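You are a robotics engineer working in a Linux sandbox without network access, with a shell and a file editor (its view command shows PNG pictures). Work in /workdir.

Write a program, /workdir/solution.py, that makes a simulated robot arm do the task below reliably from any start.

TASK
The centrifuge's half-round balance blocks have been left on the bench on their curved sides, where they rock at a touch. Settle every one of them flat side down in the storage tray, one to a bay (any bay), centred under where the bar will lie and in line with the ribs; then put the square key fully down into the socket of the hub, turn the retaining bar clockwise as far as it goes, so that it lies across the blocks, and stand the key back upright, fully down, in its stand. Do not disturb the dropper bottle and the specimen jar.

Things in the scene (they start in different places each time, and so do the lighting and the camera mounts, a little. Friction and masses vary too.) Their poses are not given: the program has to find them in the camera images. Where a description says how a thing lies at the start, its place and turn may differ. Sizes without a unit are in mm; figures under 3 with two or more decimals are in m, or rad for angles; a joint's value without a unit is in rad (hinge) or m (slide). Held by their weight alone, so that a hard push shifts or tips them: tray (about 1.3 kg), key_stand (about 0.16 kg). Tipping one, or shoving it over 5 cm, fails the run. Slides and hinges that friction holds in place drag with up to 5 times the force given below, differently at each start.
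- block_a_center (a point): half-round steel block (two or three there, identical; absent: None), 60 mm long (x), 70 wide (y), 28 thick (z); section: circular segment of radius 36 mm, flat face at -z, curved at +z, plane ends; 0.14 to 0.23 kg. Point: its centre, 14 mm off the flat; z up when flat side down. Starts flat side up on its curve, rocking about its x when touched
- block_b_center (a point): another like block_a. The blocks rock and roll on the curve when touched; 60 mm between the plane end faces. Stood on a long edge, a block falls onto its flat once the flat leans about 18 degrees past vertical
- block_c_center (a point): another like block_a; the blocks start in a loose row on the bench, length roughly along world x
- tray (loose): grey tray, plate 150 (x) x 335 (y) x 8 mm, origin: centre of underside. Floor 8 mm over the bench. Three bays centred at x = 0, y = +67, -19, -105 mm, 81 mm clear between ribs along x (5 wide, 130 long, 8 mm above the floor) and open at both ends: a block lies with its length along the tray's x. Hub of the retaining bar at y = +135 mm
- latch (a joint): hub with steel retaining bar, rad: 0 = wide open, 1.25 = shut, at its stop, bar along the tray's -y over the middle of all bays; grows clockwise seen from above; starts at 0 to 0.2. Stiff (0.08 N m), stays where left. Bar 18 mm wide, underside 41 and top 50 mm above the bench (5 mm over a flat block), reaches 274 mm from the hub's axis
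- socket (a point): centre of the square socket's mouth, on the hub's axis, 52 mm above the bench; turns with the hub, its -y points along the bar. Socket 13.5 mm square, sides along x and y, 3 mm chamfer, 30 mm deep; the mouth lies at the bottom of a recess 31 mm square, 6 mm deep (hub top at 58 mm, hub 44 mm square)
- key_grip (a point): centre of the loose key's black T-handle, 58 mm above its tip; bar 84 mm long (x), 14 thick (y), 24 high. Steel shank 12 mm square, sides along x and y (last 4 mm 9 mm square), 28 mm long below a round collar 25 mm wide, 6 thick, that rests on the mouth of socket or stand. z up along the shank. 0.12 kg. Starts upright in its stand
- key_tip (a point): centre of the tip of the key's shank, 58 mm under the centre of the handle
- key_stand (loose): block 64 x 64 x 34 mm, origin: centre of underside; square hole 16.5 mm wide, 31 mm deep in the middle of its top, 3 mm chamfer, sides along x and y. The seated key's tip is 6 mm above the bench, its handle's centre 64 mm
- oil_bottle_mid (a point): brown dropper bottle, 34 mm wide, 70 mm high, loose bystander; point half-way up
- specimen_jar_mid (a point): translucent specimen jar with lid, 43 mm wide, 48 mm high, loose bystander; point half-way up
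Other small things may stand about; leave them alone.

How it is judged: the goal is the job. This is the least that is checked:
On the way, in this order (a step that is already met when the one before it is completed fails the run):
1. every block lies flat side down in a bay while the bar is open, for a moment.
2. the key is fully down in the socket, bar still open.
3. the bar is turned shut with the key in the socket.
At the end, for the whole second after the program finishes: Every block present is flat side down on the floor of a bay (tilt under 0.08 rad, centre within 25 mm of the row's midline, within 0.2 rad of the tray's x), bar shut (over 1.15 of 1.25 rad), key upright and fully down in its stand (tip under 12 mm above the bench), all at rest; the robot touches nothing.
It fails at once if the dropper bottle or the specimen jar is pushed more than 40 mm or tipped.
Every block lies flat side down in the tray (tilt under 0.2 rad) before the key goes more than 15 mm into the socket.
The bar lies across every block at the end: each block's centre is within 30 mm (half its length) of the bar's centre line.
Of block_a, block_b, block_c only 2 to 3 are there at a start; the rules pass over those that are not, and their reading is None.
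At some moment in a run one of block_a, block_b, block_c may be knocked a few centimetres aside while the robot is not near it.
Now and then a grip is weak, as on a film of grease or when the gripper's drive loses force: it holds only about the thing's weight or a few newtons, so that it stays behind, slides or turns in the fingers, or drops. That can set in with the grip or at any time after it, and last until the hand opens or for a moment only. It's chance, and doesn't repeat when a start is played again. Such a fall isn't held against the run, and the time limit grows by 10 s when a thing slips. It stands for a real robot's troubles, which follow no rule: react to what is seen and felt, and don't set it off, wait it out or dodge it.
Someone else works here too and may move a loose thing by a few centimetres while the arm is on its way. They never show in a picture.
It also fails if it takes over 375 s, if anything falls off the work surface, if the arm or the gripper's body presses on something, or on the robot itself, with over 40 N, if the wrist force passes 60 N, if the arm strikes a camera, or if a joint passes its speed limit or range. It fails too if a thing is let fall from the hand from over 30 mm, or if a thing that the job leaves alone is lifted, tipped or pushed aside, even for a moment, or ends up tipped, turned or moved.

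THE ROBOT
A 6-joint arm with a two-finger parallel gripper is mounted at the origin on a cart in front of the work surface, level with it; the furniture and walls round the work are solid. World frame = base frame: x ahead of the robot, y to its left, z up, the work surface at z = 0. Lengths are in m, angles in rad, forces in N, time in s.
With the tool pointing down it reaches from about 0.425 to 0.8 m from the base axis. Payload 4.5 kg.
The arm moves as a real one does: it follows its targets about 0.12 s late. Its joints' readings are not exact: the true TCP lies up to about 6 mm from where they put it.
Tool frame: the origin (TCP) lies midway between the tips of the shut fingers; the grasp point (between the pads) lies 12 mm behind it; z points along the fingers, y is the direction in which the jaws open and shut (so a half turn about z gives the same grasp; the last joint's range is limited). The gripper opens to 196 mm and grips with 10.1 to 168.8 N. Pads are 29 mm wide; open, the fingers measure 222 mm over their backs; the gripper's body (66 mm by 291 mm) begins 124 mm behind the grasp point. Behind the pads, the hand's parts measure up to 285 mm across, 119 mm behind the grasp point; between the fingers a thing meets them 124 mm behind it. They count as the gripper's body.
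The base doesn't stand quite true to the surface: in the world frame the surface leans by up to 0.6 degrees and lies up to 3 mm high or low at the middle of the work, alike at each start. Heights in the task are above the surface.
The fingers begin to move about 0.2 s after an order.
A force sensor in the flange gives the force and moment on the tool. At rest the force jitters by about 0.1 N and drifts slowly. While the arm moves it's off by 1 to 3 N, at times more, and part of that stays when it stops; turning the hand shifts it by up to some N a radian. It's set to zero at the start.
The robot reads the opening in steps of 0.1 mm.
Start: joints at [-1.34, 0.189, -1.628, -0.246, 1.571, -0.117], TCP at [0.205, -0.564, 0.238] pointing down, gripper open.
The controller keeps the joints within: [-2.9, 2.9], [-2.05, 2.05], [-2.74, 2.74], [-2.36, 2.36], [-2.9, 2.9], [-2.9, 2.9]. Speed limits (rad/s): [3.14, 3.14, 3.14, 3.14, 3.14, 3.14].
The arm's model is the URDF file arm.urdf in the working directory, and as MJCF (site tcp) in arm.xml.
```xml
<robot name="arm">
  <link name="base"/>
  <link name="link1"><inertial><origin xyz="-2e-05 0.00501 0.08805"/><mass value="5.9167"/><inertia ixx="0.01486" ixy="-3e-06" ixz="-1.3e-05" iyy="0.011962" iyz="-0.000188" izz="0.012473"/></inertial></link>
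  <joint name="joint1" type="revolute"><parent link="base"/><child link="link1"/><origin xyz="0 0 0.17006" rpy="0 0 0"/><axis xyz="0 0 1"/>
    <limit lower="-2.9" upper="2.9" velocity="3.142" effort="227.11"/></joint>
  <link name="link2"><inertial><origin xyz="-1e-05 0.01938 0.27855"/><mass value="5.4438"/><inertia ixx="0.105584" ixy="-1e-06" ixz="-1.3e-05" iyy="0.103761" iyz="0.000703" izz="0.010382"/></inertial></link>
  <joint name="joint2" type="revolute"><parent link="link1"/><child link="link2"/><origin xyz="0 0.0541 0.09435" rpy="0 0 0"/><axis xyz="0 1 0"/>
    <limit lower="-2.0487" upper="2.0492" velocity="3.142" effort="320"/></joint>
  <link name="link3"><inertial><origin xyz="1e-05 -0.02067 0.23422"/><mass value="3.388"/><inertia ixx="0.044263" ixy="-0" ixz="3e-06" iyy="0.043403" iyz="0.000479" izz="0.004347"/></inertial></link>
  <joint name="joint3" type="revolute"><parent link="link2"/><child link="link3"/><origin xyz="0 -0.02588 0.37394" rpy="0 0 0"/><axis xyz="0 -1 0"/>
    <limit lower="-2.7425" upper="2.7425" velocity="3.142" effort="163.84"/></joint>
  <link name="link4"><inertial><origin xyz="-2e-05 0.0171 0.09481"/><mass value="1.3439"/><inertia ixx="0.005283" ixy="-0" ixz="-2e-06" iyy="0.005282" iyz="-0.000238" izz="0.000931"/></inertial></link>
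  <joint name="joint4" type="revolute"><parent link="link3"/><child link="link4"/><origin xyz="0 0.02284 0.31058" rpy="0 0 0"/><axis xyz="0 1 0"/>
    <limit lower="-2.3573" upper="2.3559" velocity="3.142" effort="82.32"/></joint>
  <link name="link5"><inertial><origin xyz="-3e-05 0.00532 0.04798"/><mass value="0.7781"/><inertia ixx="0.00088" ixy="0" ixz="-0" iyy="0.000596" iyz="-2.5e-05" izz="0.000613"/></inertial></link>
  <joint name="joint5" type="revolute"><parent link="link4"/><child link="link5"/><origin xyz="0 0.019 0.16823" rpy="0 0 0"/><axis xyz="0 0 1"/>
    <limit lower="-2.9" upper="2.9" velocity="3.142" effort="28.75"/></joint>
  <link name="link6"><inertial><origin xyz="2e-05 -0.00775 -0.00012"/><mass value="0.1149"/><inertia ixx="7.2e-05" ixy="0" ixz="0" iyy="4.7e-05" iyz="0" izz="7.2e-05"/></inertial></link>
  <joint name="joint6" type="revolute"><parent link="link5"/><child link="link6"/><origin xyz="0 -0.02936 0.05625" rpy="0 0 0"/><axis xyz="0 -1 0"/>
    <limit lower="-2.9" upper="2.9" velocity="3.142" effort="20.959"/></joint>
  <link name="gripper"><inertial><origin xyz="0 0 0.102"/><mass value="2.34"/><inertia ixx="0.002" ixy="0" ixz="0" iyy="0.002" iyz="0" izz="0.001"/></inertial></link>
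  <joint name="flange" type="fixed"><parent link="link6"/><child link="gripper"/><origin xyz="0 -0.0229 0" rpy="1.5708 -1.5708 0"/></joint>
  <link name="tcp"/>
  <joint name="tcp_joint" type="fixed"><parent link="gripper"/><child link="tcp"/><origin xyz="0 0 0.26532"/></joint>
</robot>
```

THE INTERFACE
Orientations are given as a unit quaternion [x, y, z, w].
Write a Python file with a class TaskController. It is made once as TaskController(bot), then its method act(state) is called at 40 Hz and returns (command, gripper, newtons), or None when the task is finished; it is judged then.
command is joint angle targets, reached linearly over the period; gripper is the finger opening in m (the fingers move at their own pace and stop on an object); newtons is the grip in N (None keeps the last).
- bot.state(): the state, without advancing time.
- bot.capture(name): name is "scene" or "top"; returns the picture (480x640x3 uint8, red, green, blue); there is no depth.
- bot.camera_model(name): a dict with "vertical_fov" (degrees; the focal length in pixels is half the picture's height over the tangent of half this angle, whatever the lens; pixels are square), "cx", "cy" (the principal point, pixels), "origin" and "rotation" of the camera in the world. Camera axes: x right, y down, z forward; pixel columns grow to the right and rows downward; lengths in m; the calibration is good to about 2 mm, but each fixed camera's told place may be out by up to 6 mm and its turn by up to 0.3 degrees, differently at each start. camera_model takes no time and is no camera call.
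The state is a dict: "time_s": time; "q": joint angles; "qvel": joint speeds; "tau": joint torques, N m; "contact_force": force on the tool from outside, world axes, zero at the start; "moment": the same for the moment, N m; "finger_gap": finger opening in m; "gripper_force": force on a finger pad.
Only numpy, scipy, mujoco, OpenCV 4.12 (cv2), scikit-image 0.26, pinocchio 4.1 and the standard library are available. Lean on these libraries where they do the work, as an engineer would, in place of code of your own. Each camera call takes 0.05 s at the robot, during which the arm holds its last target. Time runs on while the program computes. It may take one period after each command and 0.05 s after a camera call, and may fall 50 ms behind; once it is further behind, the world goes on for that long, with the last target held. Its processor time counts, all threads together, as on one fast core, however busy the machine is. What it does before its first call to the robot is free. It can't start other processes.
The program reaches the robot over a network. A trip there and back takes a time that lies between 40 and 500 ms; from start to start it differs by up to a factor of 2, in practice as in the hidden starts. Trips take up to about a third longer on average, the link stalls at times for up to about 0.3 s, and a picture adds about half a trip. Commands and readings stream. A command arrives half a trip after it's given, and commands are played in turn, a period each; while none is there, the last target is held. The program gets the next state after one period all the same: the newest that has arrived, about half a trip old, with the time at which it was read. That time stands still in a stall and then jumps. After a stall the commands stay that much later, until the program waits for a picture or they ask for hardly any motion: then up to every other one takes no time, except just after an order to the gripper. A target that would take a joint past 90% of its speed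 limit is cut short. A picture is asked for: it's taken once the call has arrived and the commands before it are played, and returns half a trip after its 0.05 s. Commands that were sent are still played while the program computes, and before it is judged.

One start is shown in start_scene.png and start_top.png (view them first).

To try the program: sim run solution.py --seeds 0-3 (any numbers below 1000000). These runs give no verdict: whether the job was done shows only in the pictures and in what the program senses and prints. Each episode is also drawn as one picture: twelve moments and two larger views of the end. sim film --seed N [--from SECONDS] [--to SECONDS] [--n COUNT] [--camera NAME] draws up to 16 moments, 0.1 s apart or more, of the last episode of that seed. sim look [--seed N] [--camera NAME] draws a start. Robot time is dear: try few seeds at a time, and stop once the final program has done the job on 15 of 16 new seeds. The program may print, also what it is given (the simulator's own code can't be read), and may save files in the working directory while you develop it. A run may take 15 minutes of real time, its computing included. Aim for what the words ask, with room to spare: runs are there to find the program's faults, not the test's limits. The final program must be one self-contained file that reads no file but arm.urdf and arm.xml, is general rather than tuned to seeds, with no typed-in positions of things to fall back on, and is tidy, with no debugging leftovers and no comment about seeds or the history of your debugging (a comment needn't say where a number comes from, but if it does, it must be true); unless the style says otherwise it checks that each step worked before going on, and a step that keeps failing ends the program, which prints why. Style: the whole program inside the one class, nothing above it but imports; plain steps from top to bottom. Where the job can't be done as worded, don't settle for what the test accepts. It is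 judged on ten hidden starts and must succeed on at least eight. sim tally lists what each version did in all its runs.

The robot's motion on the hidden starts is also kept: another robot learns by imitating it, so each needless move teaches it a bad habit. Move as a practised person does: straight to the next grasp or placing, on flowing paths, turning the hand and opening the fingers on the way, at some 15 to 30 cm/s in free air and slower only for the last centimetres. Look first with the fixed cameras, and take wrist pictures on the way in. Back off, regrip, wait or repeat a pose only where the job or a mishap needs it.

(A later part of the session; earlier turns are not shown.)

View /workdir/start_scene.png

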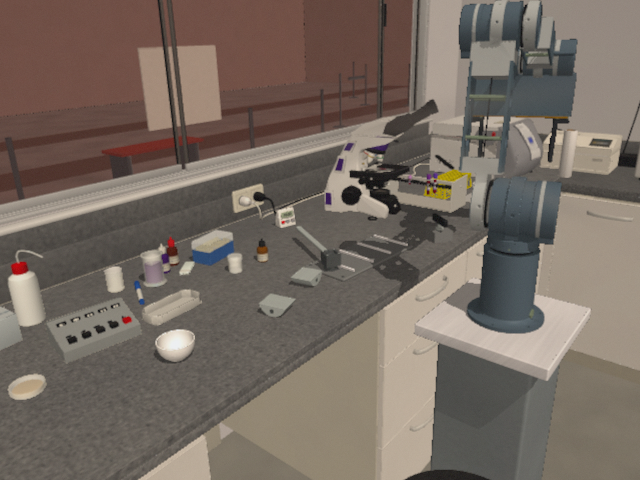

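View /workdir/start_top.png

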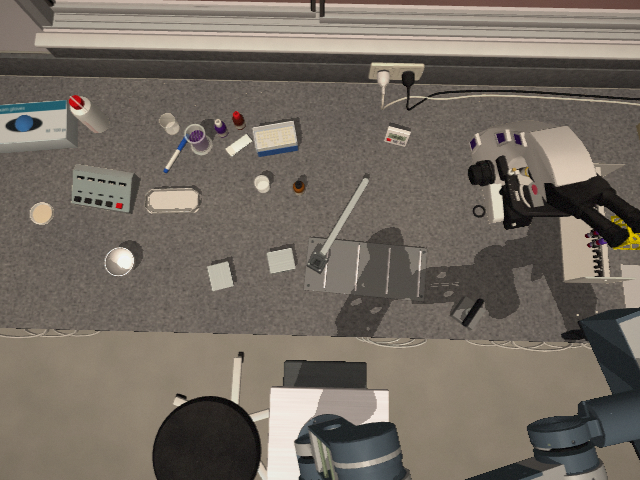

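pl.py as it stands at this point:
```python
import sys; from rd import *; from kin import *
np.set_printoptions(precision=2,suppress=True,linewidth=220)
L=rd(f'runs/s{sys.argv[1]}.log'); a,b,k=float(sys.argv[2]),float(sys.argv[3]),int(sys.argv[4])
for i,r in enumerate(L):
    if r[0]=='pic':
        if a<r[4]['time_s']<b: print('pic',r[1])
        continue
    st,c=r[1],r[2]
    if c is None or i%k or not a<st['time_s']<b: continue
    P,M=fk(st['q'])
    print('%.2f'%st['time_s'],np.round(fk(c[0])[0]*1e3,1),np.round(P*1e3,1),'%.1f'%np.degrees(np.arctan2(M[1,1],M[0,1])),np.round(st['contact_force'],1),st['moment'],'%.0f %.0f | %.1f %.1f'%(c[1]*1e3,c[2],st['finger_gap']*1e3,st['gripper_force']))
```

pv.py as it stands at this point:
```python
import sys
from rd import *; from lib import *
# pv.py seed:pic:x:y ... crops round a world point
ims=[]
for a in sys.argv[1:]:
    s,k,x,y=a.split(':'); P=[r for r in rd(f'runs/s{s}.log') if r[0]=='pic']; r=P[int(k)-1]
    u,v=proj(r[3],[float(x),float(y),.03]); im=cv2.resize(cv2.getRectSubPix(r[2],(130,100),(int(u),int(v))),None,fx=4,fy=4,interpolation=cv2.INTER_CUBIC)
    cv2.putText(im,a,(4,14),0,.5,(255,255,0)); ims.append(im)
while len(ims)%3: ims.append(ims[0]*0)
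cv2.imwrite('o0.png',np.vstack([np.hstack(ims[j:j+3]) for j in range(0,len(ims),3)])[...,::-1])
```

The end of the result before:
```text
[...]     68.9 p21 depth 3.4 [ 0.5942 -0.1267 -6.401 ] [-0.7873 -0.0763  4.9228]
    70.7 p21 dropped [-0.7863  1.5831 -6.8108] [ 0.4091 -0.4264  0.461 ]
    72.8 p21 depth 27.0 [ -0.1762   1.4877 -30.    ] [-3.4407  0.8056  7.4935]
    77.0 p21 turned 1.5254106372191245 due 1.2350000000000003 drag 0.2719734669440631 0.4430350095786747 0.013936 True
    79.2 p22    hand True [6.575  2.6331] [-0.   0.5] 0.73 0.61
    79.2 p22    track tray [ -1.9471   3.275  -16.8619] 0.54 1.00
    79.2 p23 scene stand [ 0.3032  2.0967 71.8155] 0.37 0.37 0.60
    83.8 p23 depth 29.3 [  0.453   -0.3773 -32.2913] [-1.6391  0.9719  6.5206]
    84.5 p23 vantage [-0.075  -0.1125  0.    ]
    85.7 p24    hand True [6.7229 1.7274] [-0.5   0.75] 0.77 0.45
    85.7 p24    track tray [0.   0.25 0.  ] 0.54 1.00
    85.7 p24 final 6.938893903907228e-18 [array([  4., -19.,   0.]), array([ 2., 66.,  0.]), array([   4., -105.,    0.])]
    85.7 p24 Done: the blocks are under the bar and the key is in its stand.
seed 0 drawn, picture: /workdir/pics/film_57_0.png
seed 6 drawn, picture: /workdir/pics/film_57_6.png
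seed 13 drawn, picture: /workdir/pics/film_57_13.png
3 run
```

```bash
cd /workdir && python3 pl.py 6 27.5 30 4; echo; python3 pl.py 6 32.6 34.8 4; echo; python3 pl.py 0 62.5 66.6 5; echo; python3 pl.py 13 6 9.7 5;  python3 pv.py 6:10:0.58:0.15 6:12:0.58:0.15 0:16:0.65:-0.12 0:17:0.65:-0.12 13:6:0.55:0.2 13:7:0.55:0.2; grep -E "plan" out.txt
```

View /workdir/o0.png

```text
27.61 [521.9  37.   46.5] [520.7  27.2  72.2] -175.9 [1.3 0.1 3.6] [-1.85 -0.04 -0.02] 100 10 | 100.0 0.0
27.72 [522.3  41.   36.3] [520.8  27.5  70.4] -175.9 [ 0.5 -1.1  4.1] [-1.85 -0.04 -0.01] 100 10 | 100.0 0.0
27.81 [522.8  44.9  26.2] [521.3  29.2  65.3] -175.8 [ 1.2 -1.2  4.7] [-1.82 -0.03 -0.02] 100 10 | 100.0 0.0
27.92 [523.1  47.4  19.8] [521.5  33.2  55.3] -175.5 [ 1.1 -1.4  2.9] [-1.87 -0.06 -0.02] 100 10 | 100.0 0.0
27.99 [523.1  47.8  18.8] [521.7  36.2  47.7] -175.3 [ 1.3 -1.8  3.5] [-1.88 -0.06 -0.03] 100 10 | 100.0 0.0
28.12 [523.1  47.8  18.8] [522.2  40.9  35.6] -175.0 [0.2 0.5 3.8] [-1.87 -0.08 -0.01] 48 30 | 100.0 0.0
28.22 [523.1  47.8  18.8] [522.5  44.5  26.2] -174.8 [1.6 0.  2.4] [-1.93 -0.09 -0.05] 48 30 | 100.0 0.0
28.32 [523.1  47.8  18.8] [522.5  47.   20.2] -174.7 [ 1.7 -0.3  2.4] [-1.95 -0.08 -0.03] 48 30 | 100.0 0.0
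28.42 [523.1  47.8  18.8] [522.9  47.6  19. ] -174.6 [ 0.9 -0.2  3.2] [-1.89 -0.11 -0.04] 48 30 | 100.0 0.0
28.48 [523.1  47.8  18.8] [523.1  47.6  18.9] -174.6 [ 1.2 -0.7  3.3] [-1.88 -0.1  -0.03] 48 30 | 100.0 0.0
28.62 [523.1  47.8  18.8] [523.2  47.6  18.9] -174.6 [ 0.6 -0.7  3.1] [-1.89 -0.1  -0.01] 48 30 | 81.2 0.0
28.68 [523.1  47.8  18.8] [523.2  47.7  18.9] -174.6 [ 0.9 -0.7  2.9] [-1.89 -0.09 -0.01] 48 30 | 70.6 0.0
28.80 [523.1  47.8  18.9] [523.2  47.7  18.9] -174.6 [ 0.7 -0.9  3.7] [-1.84 -0.01  0.03] 48 30 | 59.8 30.0
28.91 [523.1  47.8  20.6] [523.2  47.7  18.9] -174.6 [ 0.2 -0.9  3.1] [-1.91  0.03  0.07] 48 30 | 59.8 30.1
29.00 [523.2  47.7  26. ] [523.2  47.7  18.8] -174.6 [ 0.3 -0.5  3.5] [-1.81  0.01  0.03] 48 30 | 60.0 7.1
29.11 [523.4  47.5  35.8] [523.2  47.7  18.8] -174.6 [ 0.7 -0.6  3.8] [-1.79 -0.02 -0.01] 48 30 | 60.0 6.8
29.20 [523.5  46.8  46.9] [523.2  47.8  18.8] -174.6 [ 1.3 -1.   3.6] [-1.85 -0.1  -0.08] 48 30 | 60.0 6.8
29.32 [523.3  45.4  56.3] [522.1  48.3  20.8] -174.6 [0.8 0.6 0.7] [-2.1  -0.12 -0.05] 48 30 | 59.9 6.8
29.42 [522.6  43.2  62.9] [522.4  48.3  27.6] -174.6 [-0.8 -0.4  1.5] [-2.1  -0.05  0.11] 48 30 | 59.9 6.8
29.50 [521.7  40.5  66.9] [522.9  47.9  35.5] -174.4 [ 0.  -0.6  4.5] [-1.81 -0.09  0.02] 48 30 | 56.4 0.2
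29.62 [520.9  38.3  68.8] [523.1  46.8  47.1] -173.6 [ 0.1 -1.7  1. ] [-1.92 -0.2   0.09] 48 30 | 48.6 0.0
29.71 [520.7  37.7  69.3] [523.3  45.3  54.7] -172.6 [-0.9 -1.3  1.6] [-1.79 -0.37  0.05] 48 30 | 48.1 0.0
29.82 [520.8  33.9  77.1] [523.2  42.7  62.9] -171.6 [ 0.6 -1.7  1.4] [-1.55 -0.76  0.01] 48 30 | 48.0 0.0
29.90 [520.9  19.2  96.6] [522.7  41.   66.2] -171.6 [1.  1.3 1.6] [-1.24 -1.04 -0.11] 48 30 | 48.0 0.0

32.65 [525.6  43.   37.7] [526.9  33.5  72. ] -173.0 [0.4 0.2 3.4] [-1.87 -0.13  0.01] 100 30 | 100.0 0.0
32.76 [525.2  45.9  27.2] [527.4  33.9  68.8] -173.0 [ 0.3 -1.   4.8] [-1.79 -0.14 -0.02] 100 30 | 100.0 0.0
32.86 [525.   47.9  20.2] [526.9  36.2  60.4] -173.1 [0.9 0.7 3.9] [-1.85 -0.14 -0.03] 100 30 | 100.0 0.0
32.97 [524.9  48.3  18.8] [526.3  39.3  49.2] -173.0 [1.1 0.1 3.5] [-1.87 -0.13 -0.02] 100 30 | 100.0 0.0
33.07 [524.9  48.3  18.8] [525.8  42.3  38.7] -173.0 [ 1.2 -0.6  4.2] [-1.88 -0.14 -0.02] 48 30 | 100.0 0.0
33.16 [524.9  48.3  18.8] [525.4  44.9  29.3] -173.0 [ 0.2 -0.2  3.2] [-1.93 -0.16 -0.03] 48 30 | 100.0 0.0
33.26 [524.9  48.3  18.8] [524.8  47.1  22. ] -173.0 [0.6 0.5 2.7] [-1.95 -0.13 -0.02] 48 30 | 100.0 0.0
33.37 [524.9  48.3  18.8] [524.8  47.9  19.4] -173.0 [ 0.7 -0.6  3.3] [-1.88 -0.14 -0.02] 48 30 | 100.0 0.0
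33.42 [524.9  48.3  18.8] [525.   48.   19.2] -173.0 [ 0.5 -0.6  3.7] [-1.88 -0.13 -0.02] 48 30 | 100.0 0.0
33.55 [524.9  48.3  18.8] [525.1  48.1  19.1] -173.0 [ 0.7 -0.4  3.7] [-1.86 -0.14 -0.02] 48 30 | 87.9 0.0
33.64 [524.9  48.3  18.8] [525.1  48.2  19. ] -173.0 [ 0.8 -0.3  3.8] [-1.87 -0.12 -0.02] 48 30 | 68.7 0.0
33.77 [524.9  48.3  18.9] [525.   48.2  18.9] -173.0 [ 0.7 -0.7  4.8] [-1.79 -0.04  0.04] 48 30 | 59.8 30.0
33.87 [524.9  48.3  20.6] [525.   48.3  18.9] -173.0 [ 0.4 -0.8  4.8] [-1.79  0.05  0.08] 48 30 | 59.9 22.5
33.96 [525.   48.3  26. ] [525.   48.3  18.9] -173.0 [ 0.5 -0.9  5. ] [-1.75  0.04  0.06] 48 30 | 60.0 8.6
34.05 [525.1  48.   35.8] [525.   48.3  18.9] -173.0 [ 0.3 -0.6  4.9] [-1.76  0.03  0.06] 48 30 | 60.0 8.5
34.16 [525.3  47.3  47. ] [524.9  48.3  18.9] -173.0 [ 1.8 -1.1  4.3] [-1.87 -0.19 -0.14] 48 30 | 59.9 8.5
34.25 [525.1  45.9  56.4] [524.1  48.7  19.5] -173.0 [ 1.3 -0.9  0.7] [-2.09 -0.19 -0.07] 48 30 | 59.9 8.5
34.37 [524.4  43.7  63. ] [524.   48.9  24.9] -173.0 [ 0.8 -0.3  0.7] [-2.12 -0.12  0.03] 48 30 | 59.9 8.5
34.44 [523.4  40.9  67. ] [524.4  48.6  31.5] -172.9 [ 0.4 -0.5  0.3] [-2.16 -0.13  0.09] 48 30 | 59.5 8.4
34.57 [522.5  38.3  69.1] [525.   47.5  44.6] -172.2 [-0.8 -0.4  2.3] [-1.94 -0.22  0.1 ] 48 30 | 49.4 0.0
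34.66 [522.1  37.2  69.8] [525.1  46.1  53.5] -171.2 [-0.5 -0.   2.4] [-1.81 -0.37  0.09] 48 30 | 48.2 0.0
34.77 [522.1  37.2  70.3] [525.2  43.7  61.8] -170.2 [ 0.6 -1.8  1. ] [-1.59 -0.72  0.03] 48 30 | 48.0 0.0

62.58 [ 505.4 -174.7   96.1] [ 425.  -231.6  105.7] 119.9 [ 6.1 -9.1  1. ] [-0.28 -0.19  0.04] 147 10 | 145.5 0.0
62.73 [ 532.8 -155.2   92.9] [ 457.7 -208.4  101.2] 129.2 [ 7.6 -8.  -1.1] [-0.23 -0.19  0.02] 147 10 | 147.0 0.0
62.85 [ 560.1 -135.7   89.3] [ 485.1 -189.    98. ] 136.9 [ 5.7 -7.4 -0.6] [-0.18 -0.18  0.01] 147 10 | 147.0 0.0
62.97 [ 586.1 -117.1   83.8] [ 511.1 -171.    95.4] 144.2 [ 4.3 -3.4 -0.1] [-0.16 -0.18  0.02] 147 10 | 147.0 0.0
63.07 [ 604.1 -103.8   75. ] [ 533.  -155.4   92.8] 150.4 [ 3.2 -2.5  0.7] [-0.13 -0.16  0.02] 147 10 | 147.0 0.0
63.22 [610.5 -99.   64.5] [ 565.7 -132.1   88.1] 159.6 [ 5.8 -2.1 -1.8] [-0.07 -0.18  0.01] 147 10 | 147.0 0.0
63.34 [611.  -98.6  54.4] [ 589.8 -114.6   81.9] 166.4 [ 5.  -1.2 -0.1] [ 0.02 -0.33  0.02] 147 10 | 147.0 0.0
63.47 [611.  -98.6  44.4] [ 604.2 -103.    72.2] 170.6 [4.  1.3 0.6] [ 0.07 -0.28  0.02] 147 10 | 147.0 0.0
63.57 [611.  -98.6  34.4] [608.9 -99.5  63.9] 172.0 [ 3.3 -0.3 -0.3] [ 0.02 -0.1   0.01] 147 10 | 147.0 0.0
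63.73 [611.  -98.6  25.5] [611.2 -98.9  51.8] 172.4 [ 4.2 -1.3 -0.4] [-0.04 -0.12  0.  ] 147 10 | 147.0 0.0
63.85 [611.  -98.6  20.3] [611.2 -98.8  41.6] 172.4 [ 3.6 -1.1 -0.5] [-0.05 -0.1   0.  ] 147 10 | 147.0 0.0
63.98 [611.  -98.6  19. ] [611.1 -98.7  31.7] 172.4 [ 2.8 -0.8  0.8] [-0.05 -0.12  0.01] 147 10 | 147.0 0.0
64.10 [611.  -98.6  19. ] [610.9 -98.6  23.8] 172.4 [ 3.1 -0.4 -0.9] [-0.06 -0.11 -0.  ] 48 30 | 147.0 0.0
64.22 [611.  -98.6  19. ] [610.9 -98.6  20. ] 172.4 [ 3.1 -1.4 -0.3] [-0.06 -0.1   0.01] 48 30 | 147.0 0.0
64.34 [611.  -98.6  19. ] [611.  -98.6  19.2] 172.4 [ 2.6 -1.5  0.7] [-0.06 -0.12 -0.01] 48 30 | 147.0 0.0
64.47 [611.  -98.6  19. ] [611.1 -98.6  19.2] 172.4 [ 3.2 -1.8  0.7] [-0.07 -0.09 -0.  ] 48 30 | 146.2 0.0
64.60 [611.  -98.6  19. ] [611.  -98.5  19.1] 172.4 [ 2.3 -0.8  1.2] [ 0.04  0.05 -0.02] 48 30 | 123.0 0.2
64.72 [611.  -98.6  19. ] [611.  -98.5  19. ] 172.4 [ 2.5 -1.6  0.9] [-0.05  0.08 -0.02] 48 30 | 97.4 0.4
64.84 [611.  -98.6  19. ] [611.4 -98.6  19.3] 172.4 [ 8.6 -1.8 -0.8] [-0.21 -1.4  -0.04] 48 30 | 69.8 2.4
64.97 [611.4 -98.6  19. ] [611.4 -98.6  19.3] 172.4 [ 3.1 -1.7  3.8] [-0.12 -0.14  0.01] 48 30 | 59.9 30.0
65.10 [615.4 -99.2  19. ] [611.4 -98.6  19.3] 172.4 [ 3.1 -1.4  3.5] [-0.12 -0.13 -0.  ] 48 30 | 59.9 30.0
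65.22 [ 621.5 -100.1   19. ] [611.4 -98.6  19.3] 172.4 [ 1.5 -1.2  6. ] [-0.04  0.23  0.01] 48 30 | 59.9 30.0
65.35 [ 627.7 -100.9   19. ] [613.3 -98.9  19.3] 172.5 [ 0.3 -1.2  7.1] [0.   0.44 0.  ] 48 30 | 59.9 30.0
65.47 [ 633.9 -101.8   19. ] [617.7 -99.5  19.3] 172.5 [ 0.8 -0.5  5.8] [-0.    0.39  0.  ] 48 30 | 59.9 30.0
65.57 [ 639.6 -102.6   19. ] [ 622.4 -100.2   19.3] 172.5 [ 0.6 -1.2  6.9] [ 0.02  0.38 -0.01] 48 30 | 59.9 30.0
65.57 [ 642. -103.   19.] [ 622.4 -100.2   19.3] 172.5 [ 0.6 -1.2  6.9] [ 0.02  0.38 -0.01] 48 30 | 59.9 30.0
65.85 [ 642.1 -103.    19. ] [ 633.3 -101.7   19.3] 172.5 [ 1.  -1.   6.2] [-0.01  0.34 -0.  ] 84 30 | 59.9 30.0
65.97 [ 642.1 -103.    19. ] [ 636.2 -102.1   19.3] 172.5 [ 0.6 -0.7  5.9] [0.01 0.4  0.  ] 84 30 | 59.9 30.0
66.09 [ 642.1 -103.    19. ] [ 640.1 -102.7   19.3] 172.5 [ 1.6 -1.4  5.9] [-0.01  0.3  -0.  ] 84 30 | 59.9 30.0
66.22 [ 642.1 -103.    19. ] [ 641.8 -102.9   19.3] 172.5 [ 1.  -1.2  6.3] [ 0.01  0.36 -0.01] 84 30 | 59.9 30.0
66.35 [ 642.1 -103.    19. ] [ 641.9 -102.9   19.2] 172.5 [ 3.5 -1.   0.3] [-0.06 -0.12  0.  ] 84 30 | 61.4 0.0
66.47 [ 642.1 -103.    20.1] [ 641.5 -102.8   18.5] 172.5 [ 3.6 -1.4  0.4] [-0.05 -0.1   0.  ] 84 30 | 80.4 0.0

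6.03 [555.6  92.8  15.3] [555.   93.   17.2] -111.9 [-0.4 -0.9 -1.7] [0.47 1.32 0.04] 48 30 | 100.0 0.0
6.17 [555.6  92.8  15.3] [555.5  92.9  15.5] -111.9 [-1.  -0.9 -0.8] [0.46 1.26 0.04] 48 30 | 100.0 0.0
6.29 [555.6  92.8  15.3] [555.7  92.8  15.5] -111.9 [-1.3 -1.2 -1. ] [0.45 1.24 0.04] 48 30 | 89.5 0.0
6.42 [555.6  92.8  15.3] [555.7  92.7  15.5] -111.9 [-1.4 -1.3 -0.1] [ 0.38  1.28 -0.01] 48 30 | 63.2 0.2
6.54 [555.6  92.8  15.9] [555.7  92.8  15.5] -111.9 [-1.2 -1.1 -0.2] [0.42 1.27 0.05] 48 30 | 59.9 29.9
6.66 [555.7  92.8  20.7] [555.7  92.8  15.5] -111.9 [-1.4 -1.3  0.4] [0.4  1.19 0.05] 48 30 | 59.9 29.9
6.78 [556.1  92.6  32.3] [555.7  92.8  15.5] -111.9 [-1.5 -1.3 -1.2] [0.46 1.36 0.03] 48 30 | 59.9 29.9
6.78 [556.6  91.6  45.5] [555.7  92.8  15.5] -111.9 [-1.5 -1.3 -1.2] [0.46 1.36 0.03] 48 30 | 59.9 29.9
7.03 [557.2  89.5  54.8] [556.   93.   23.3] -111.9 [-0.3 -2.5 -2.6] [0.54 1.4  0.05] 48 30 | 59.9 29.9
7.15 [557.9  86.7  60.3] [555.8  92.5  28.2] -111.6 [-1.4 -1.  -5.3] [ 0.55  1.61 -0.  ] 48 30 | 59.9 29.9
7.28 [558.6  83.3  63.8] [556.1  91.4  40.5] -109.7 [-1.8 -1.8 -3.6] [ 0.58  1.47 -0.01] 48 30 | 59.9 29.9
7.41 [559.4  79.2  66. ] [556.7  89.5  50.6] -105.3 [-1.6 -2.4 -1.9] [0.71 1.32 0.02] 48 30 | 59.9 29.9
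7.53 [560.3  74.4  67.2] [557.4  87.   57.1] -98.3 [-0.8 -2.4 -0.6] [0.95 1.18 0.04] 48 30 | 59.9 29.9
7.66 [561.6  69.5  67. ] [558.   83.7  61.2] -88.1 [ 0.2 -1.4 -0.6] [1.22 1.06 0.03] 48 30 | 59.9 29.9
7.78 [563.2  65.   64.2] [558.7  79.8  63.7] -73.2 [ 2.1 -0.4  0.4] [1.5  0.91 0.03] 48 10 | 59.9 29.9
7.92 [564.8  61.9  56.8] [559.7  74.8  66.1] -50.1 [ 4.4 -0.2  0.4] [1.83 0.78 0.05] 48 10 | 59.9 29.8
8.03 [565.2  62.1  47.2] [560.8  70.2  66.9] -26.6 [3.5 1.4 0.3] [2.13 0.78 0.09] 48 10 | 59.9 29.8
8.16 [564.1  65.1  40.1] [562.2  65.5  65.2] -5.3 [ 4.9  2.6 -0.8] [2.38 0.85 0.12] 48 10 | 60.0 10.0
8.28 [562.6  69.3  35.5] [563.7  62.1  59.8] 8.3 [ 2.9  4.7 -2.1] [2.58 1.   0.13] 48 10 | 60.0 10.0
8.40 [561.1  73.5  31.2] [564.2  61.2  50.5] 16.2 [ 3.6  4.9 -4.4] [2.79 1.17 0.09] 48 10 | 60.0 10.0
8.54 [559.6  77.7  26.9] [563.4  63.7  41.5] 19.3 [ 4.3  3.9 -4.3] [2.82 1.23 0.04] 48 10 | 60.0 10.1
8.66 [558.3  81.1  23.4] [562.8  67.6  37.2] 19.8 [ 5.2  4.1 -2.9] [2.74 1.19 0.09] 48 10 | 60.0 10.1
8.78 [557.7  82.8  21.7] [561.8  72.   33.2] 20.0 [ 4.4  4.3 -2.8] [2.71 1.19 0.09] 48 10 | 60.0 10.1
8.90 [557.6  83.   21.4] [560.8  76.   29.6] 20.0 [2.5 1.7 5.5] [ 0.38  0.33 -0.38] 48 10 | 59.9 10.1
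9.04 [557.6  83.   21.4] [561.7  80.3  28.6] 20.2 [ 2.7  1.6 14.5] [-1.88 -0.21 -0.71] 100 10 | 59.9 10.1
9.17 [557.6  83.   21.4] [561.   82.4  26.7] 20.3 [ 1.6  2.6 14.2] [-1.83 -0.14 -0.83] 100 10 | 59.9 10.1
9.26 [557.6  83.   21.4] [560.8  83.1  26.1] 20.3 [ 1.6  2.5 13.9] [-1.76 -0.12 -0.82] 100 10 | 59.9 10.1
9.42 [557.6  83.   21.4] [559.7  83.4  24.4] 20.1 [ 4.2  4.2 -0.5] [2.16 1.   0.04] 100 10 | 62.4 0.0
9.54 [557.6  83.   21.4] [558.3  83.4  22.1] 20.0 [ 4.3  3.6 -1.3] [2.24 1.01 0.06] 100 10 | 85.8 0.0
    0.0 p2 plan [36. 68.] 0.1 [0.5455 0.2395 3.4907] [0.5755 0.2795 1.6155] 0.3407874011158776 0.6012317145841122
    0.0 p2 plan [36. 68.] 0.1 [0.5455 0.2395 3.4907] [0.5755 0.2795 1.6155] 0.3407874011158776 0.6012317145841122
    5.4 p4 plan [36. 68.] 0.1 [0.5455 0.2395 3.4907] [0.5755 0.2795 1.6155] 0.3407874011158776 0.6012317145841122
    25.4 p8 plan [48. 68.] 0.1 [0.5203 0.0373 0.    ] [0.5203 0.0373 0.0715] 0.8394475104115957 2.469712740913143
    25.4 p8 plan [48. 68.] 0.1 [0.5203 0.0373 0.    ] [0.5203 0.0373 0.0715] 0.8394475104115957 2.469712740913143
    26.8 p9 plan [48. 68.] 0.1 [0.5241 0.0429 0.    ] [0.5241 0.0429 0.0938] 0.8330879297273621 2.4768642350113668
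    30.4 p10 plan [48. 68.] 0.1 [0.5261 0.0435 0.    ] [0.5261 0.0435 0.1218] 0.8111800877825484 2.476033313359608
    30.4 p10 plan [48. 68.] 0.1 [0.5261 0.0435 0.    ] [0.5261 0.0435 0.1218] 0.8111800877825484 2.476033313359608
    31.7 p11 plan [48. 68.] 0.1 [0.5261 0.0435 0.    ] [0.5261 0.0435 0.1218] 0.8111468107051655 2.476040963408621
    38.4 p12 plan [55. 63.] 0.1 [0.5115 0.066  0.    ] [0.5415 0.106  0.1689] 0.7764871641187414 2.415661104341966
    38.4 p12 plan [55. 63.] 0.1 [0.5115 0.066  0.    ] [0.5415 0.106  0.1689] 0.7764871641187414 2.415661104341966
    42.9 p13 plan [55. 63.] 0.1 [0.5115 0.066  0.    ] [0.5415 0.106  0.1634] 0.7814528378527938 2.4156505573535636
    0.0 p2 plan [55. 63.] 0.1 [0.5228 0.2313 0.3491] [0.5228 0.3113 0.0391] -1.6810840014297415 -0.8337689841968223
    0.0 p2 plan [55. 63.] 0.1 [0.5228 0.2313 0.3491] [0.5228 0.3113 0.0391] -1.6810840014297415 -0.8337689841968223
    5.2 p3 plan [55. 63.] 0.1 [0.5223 0.2313 0.3491] [0.5223 0.3113 0.0391] -1.688475363474319 -0.8305746514485007
    16.9 p5 plan [48. 68.] 0.1 [0.4065 0.3728 0.6981] [0.4065 0.3728 1.9701] 0.10234699449247045 2.4179824961734444
    16.9 p5 plan [48. 68.] 0.1 [0.4065 0.3728 0.6981] [0.4065 0.3728 1.9701] 0.10234699449247045 2.4179824961734444
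    20.1 p7 plan [48. 68.] 0.1 [0.4065 0.3728 0.6981] [0.4065 0.3728 1.9701] 0.10234699449247045 2.4179824961734444
    0.0 p2 plan [30. 68.] 0.1 [0.4638 0.0535 3.1416] [0.5538 0.0935 1.1882] 0.513802096888492 0.5046930540921246
    0.0 p2 plan [30. 68.] 0.1 [0.4638 0.0535 3.1416] [0.5538 0.0935 1.1882] 0.513802096888492 0.5046930540921246
    4.5 p4 plan [30. 68.] 0.1 [0.5538 0.0935 0.3491] [0.5538 0.0935 1.1882] 0.513802096888492 -1.0808458477980958
    14.6 p7 plan [55. 63.] 0.1 [0.4475 0.0143 3.1416] [0.5975 0.0143 0.2708] 1.6758839301959303 0.5200728777968265
    14.6 p7 plan [55. 63.] 0.1 [0.4475 0.0143 3.1416] [0.5975 0.0143 0.2708] 1.6758839301959303 0.5200728777968265
    19.1 p8 plan [55. 63.] 0.1 [0.4475 0.014  3.1416] [0.5975 0.014  0.2596] 1.6904789120495283 0.5184950276881595
    30.4 p10 plan [55. 63.] 0.1 [0.496  0.263  0.3491] [0.496  0.263  3.0397] 1.5047421120301139 2.391894150852666
    30.4 p10 plan [55. 63.] 0.1 [0.496  0.263  0.3491] [0.496  0.263  3.0397] 1.5047421120301139 2.391894150852666
    33.4 p11 plan [55. 63.] 0.1 [0.496  0.263  0.3491] [0.496  0.263  3.0397] 1.5047421120301139 2.391894150852666
    45.3 p13 plan [42. 68.] 0.1 [0.5538 0.3318 0.6981] [0.5538 0.4518 2.854 ] 2.337154384061303 1.993400871023874
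    45.3 p13 plan [42. 68.] 0.1 [0.5538 0.3318 0.6981] [0.5538 0.4518 2.854 ] 2.337154384061303 1.993400871023874
    48.6 p15 plan [42. 68.] 0.1 [0.5538 0.3318 0.6981] [0.5538 0.4518 2.854 ] 2.337154384061303 1.993400871023874
```

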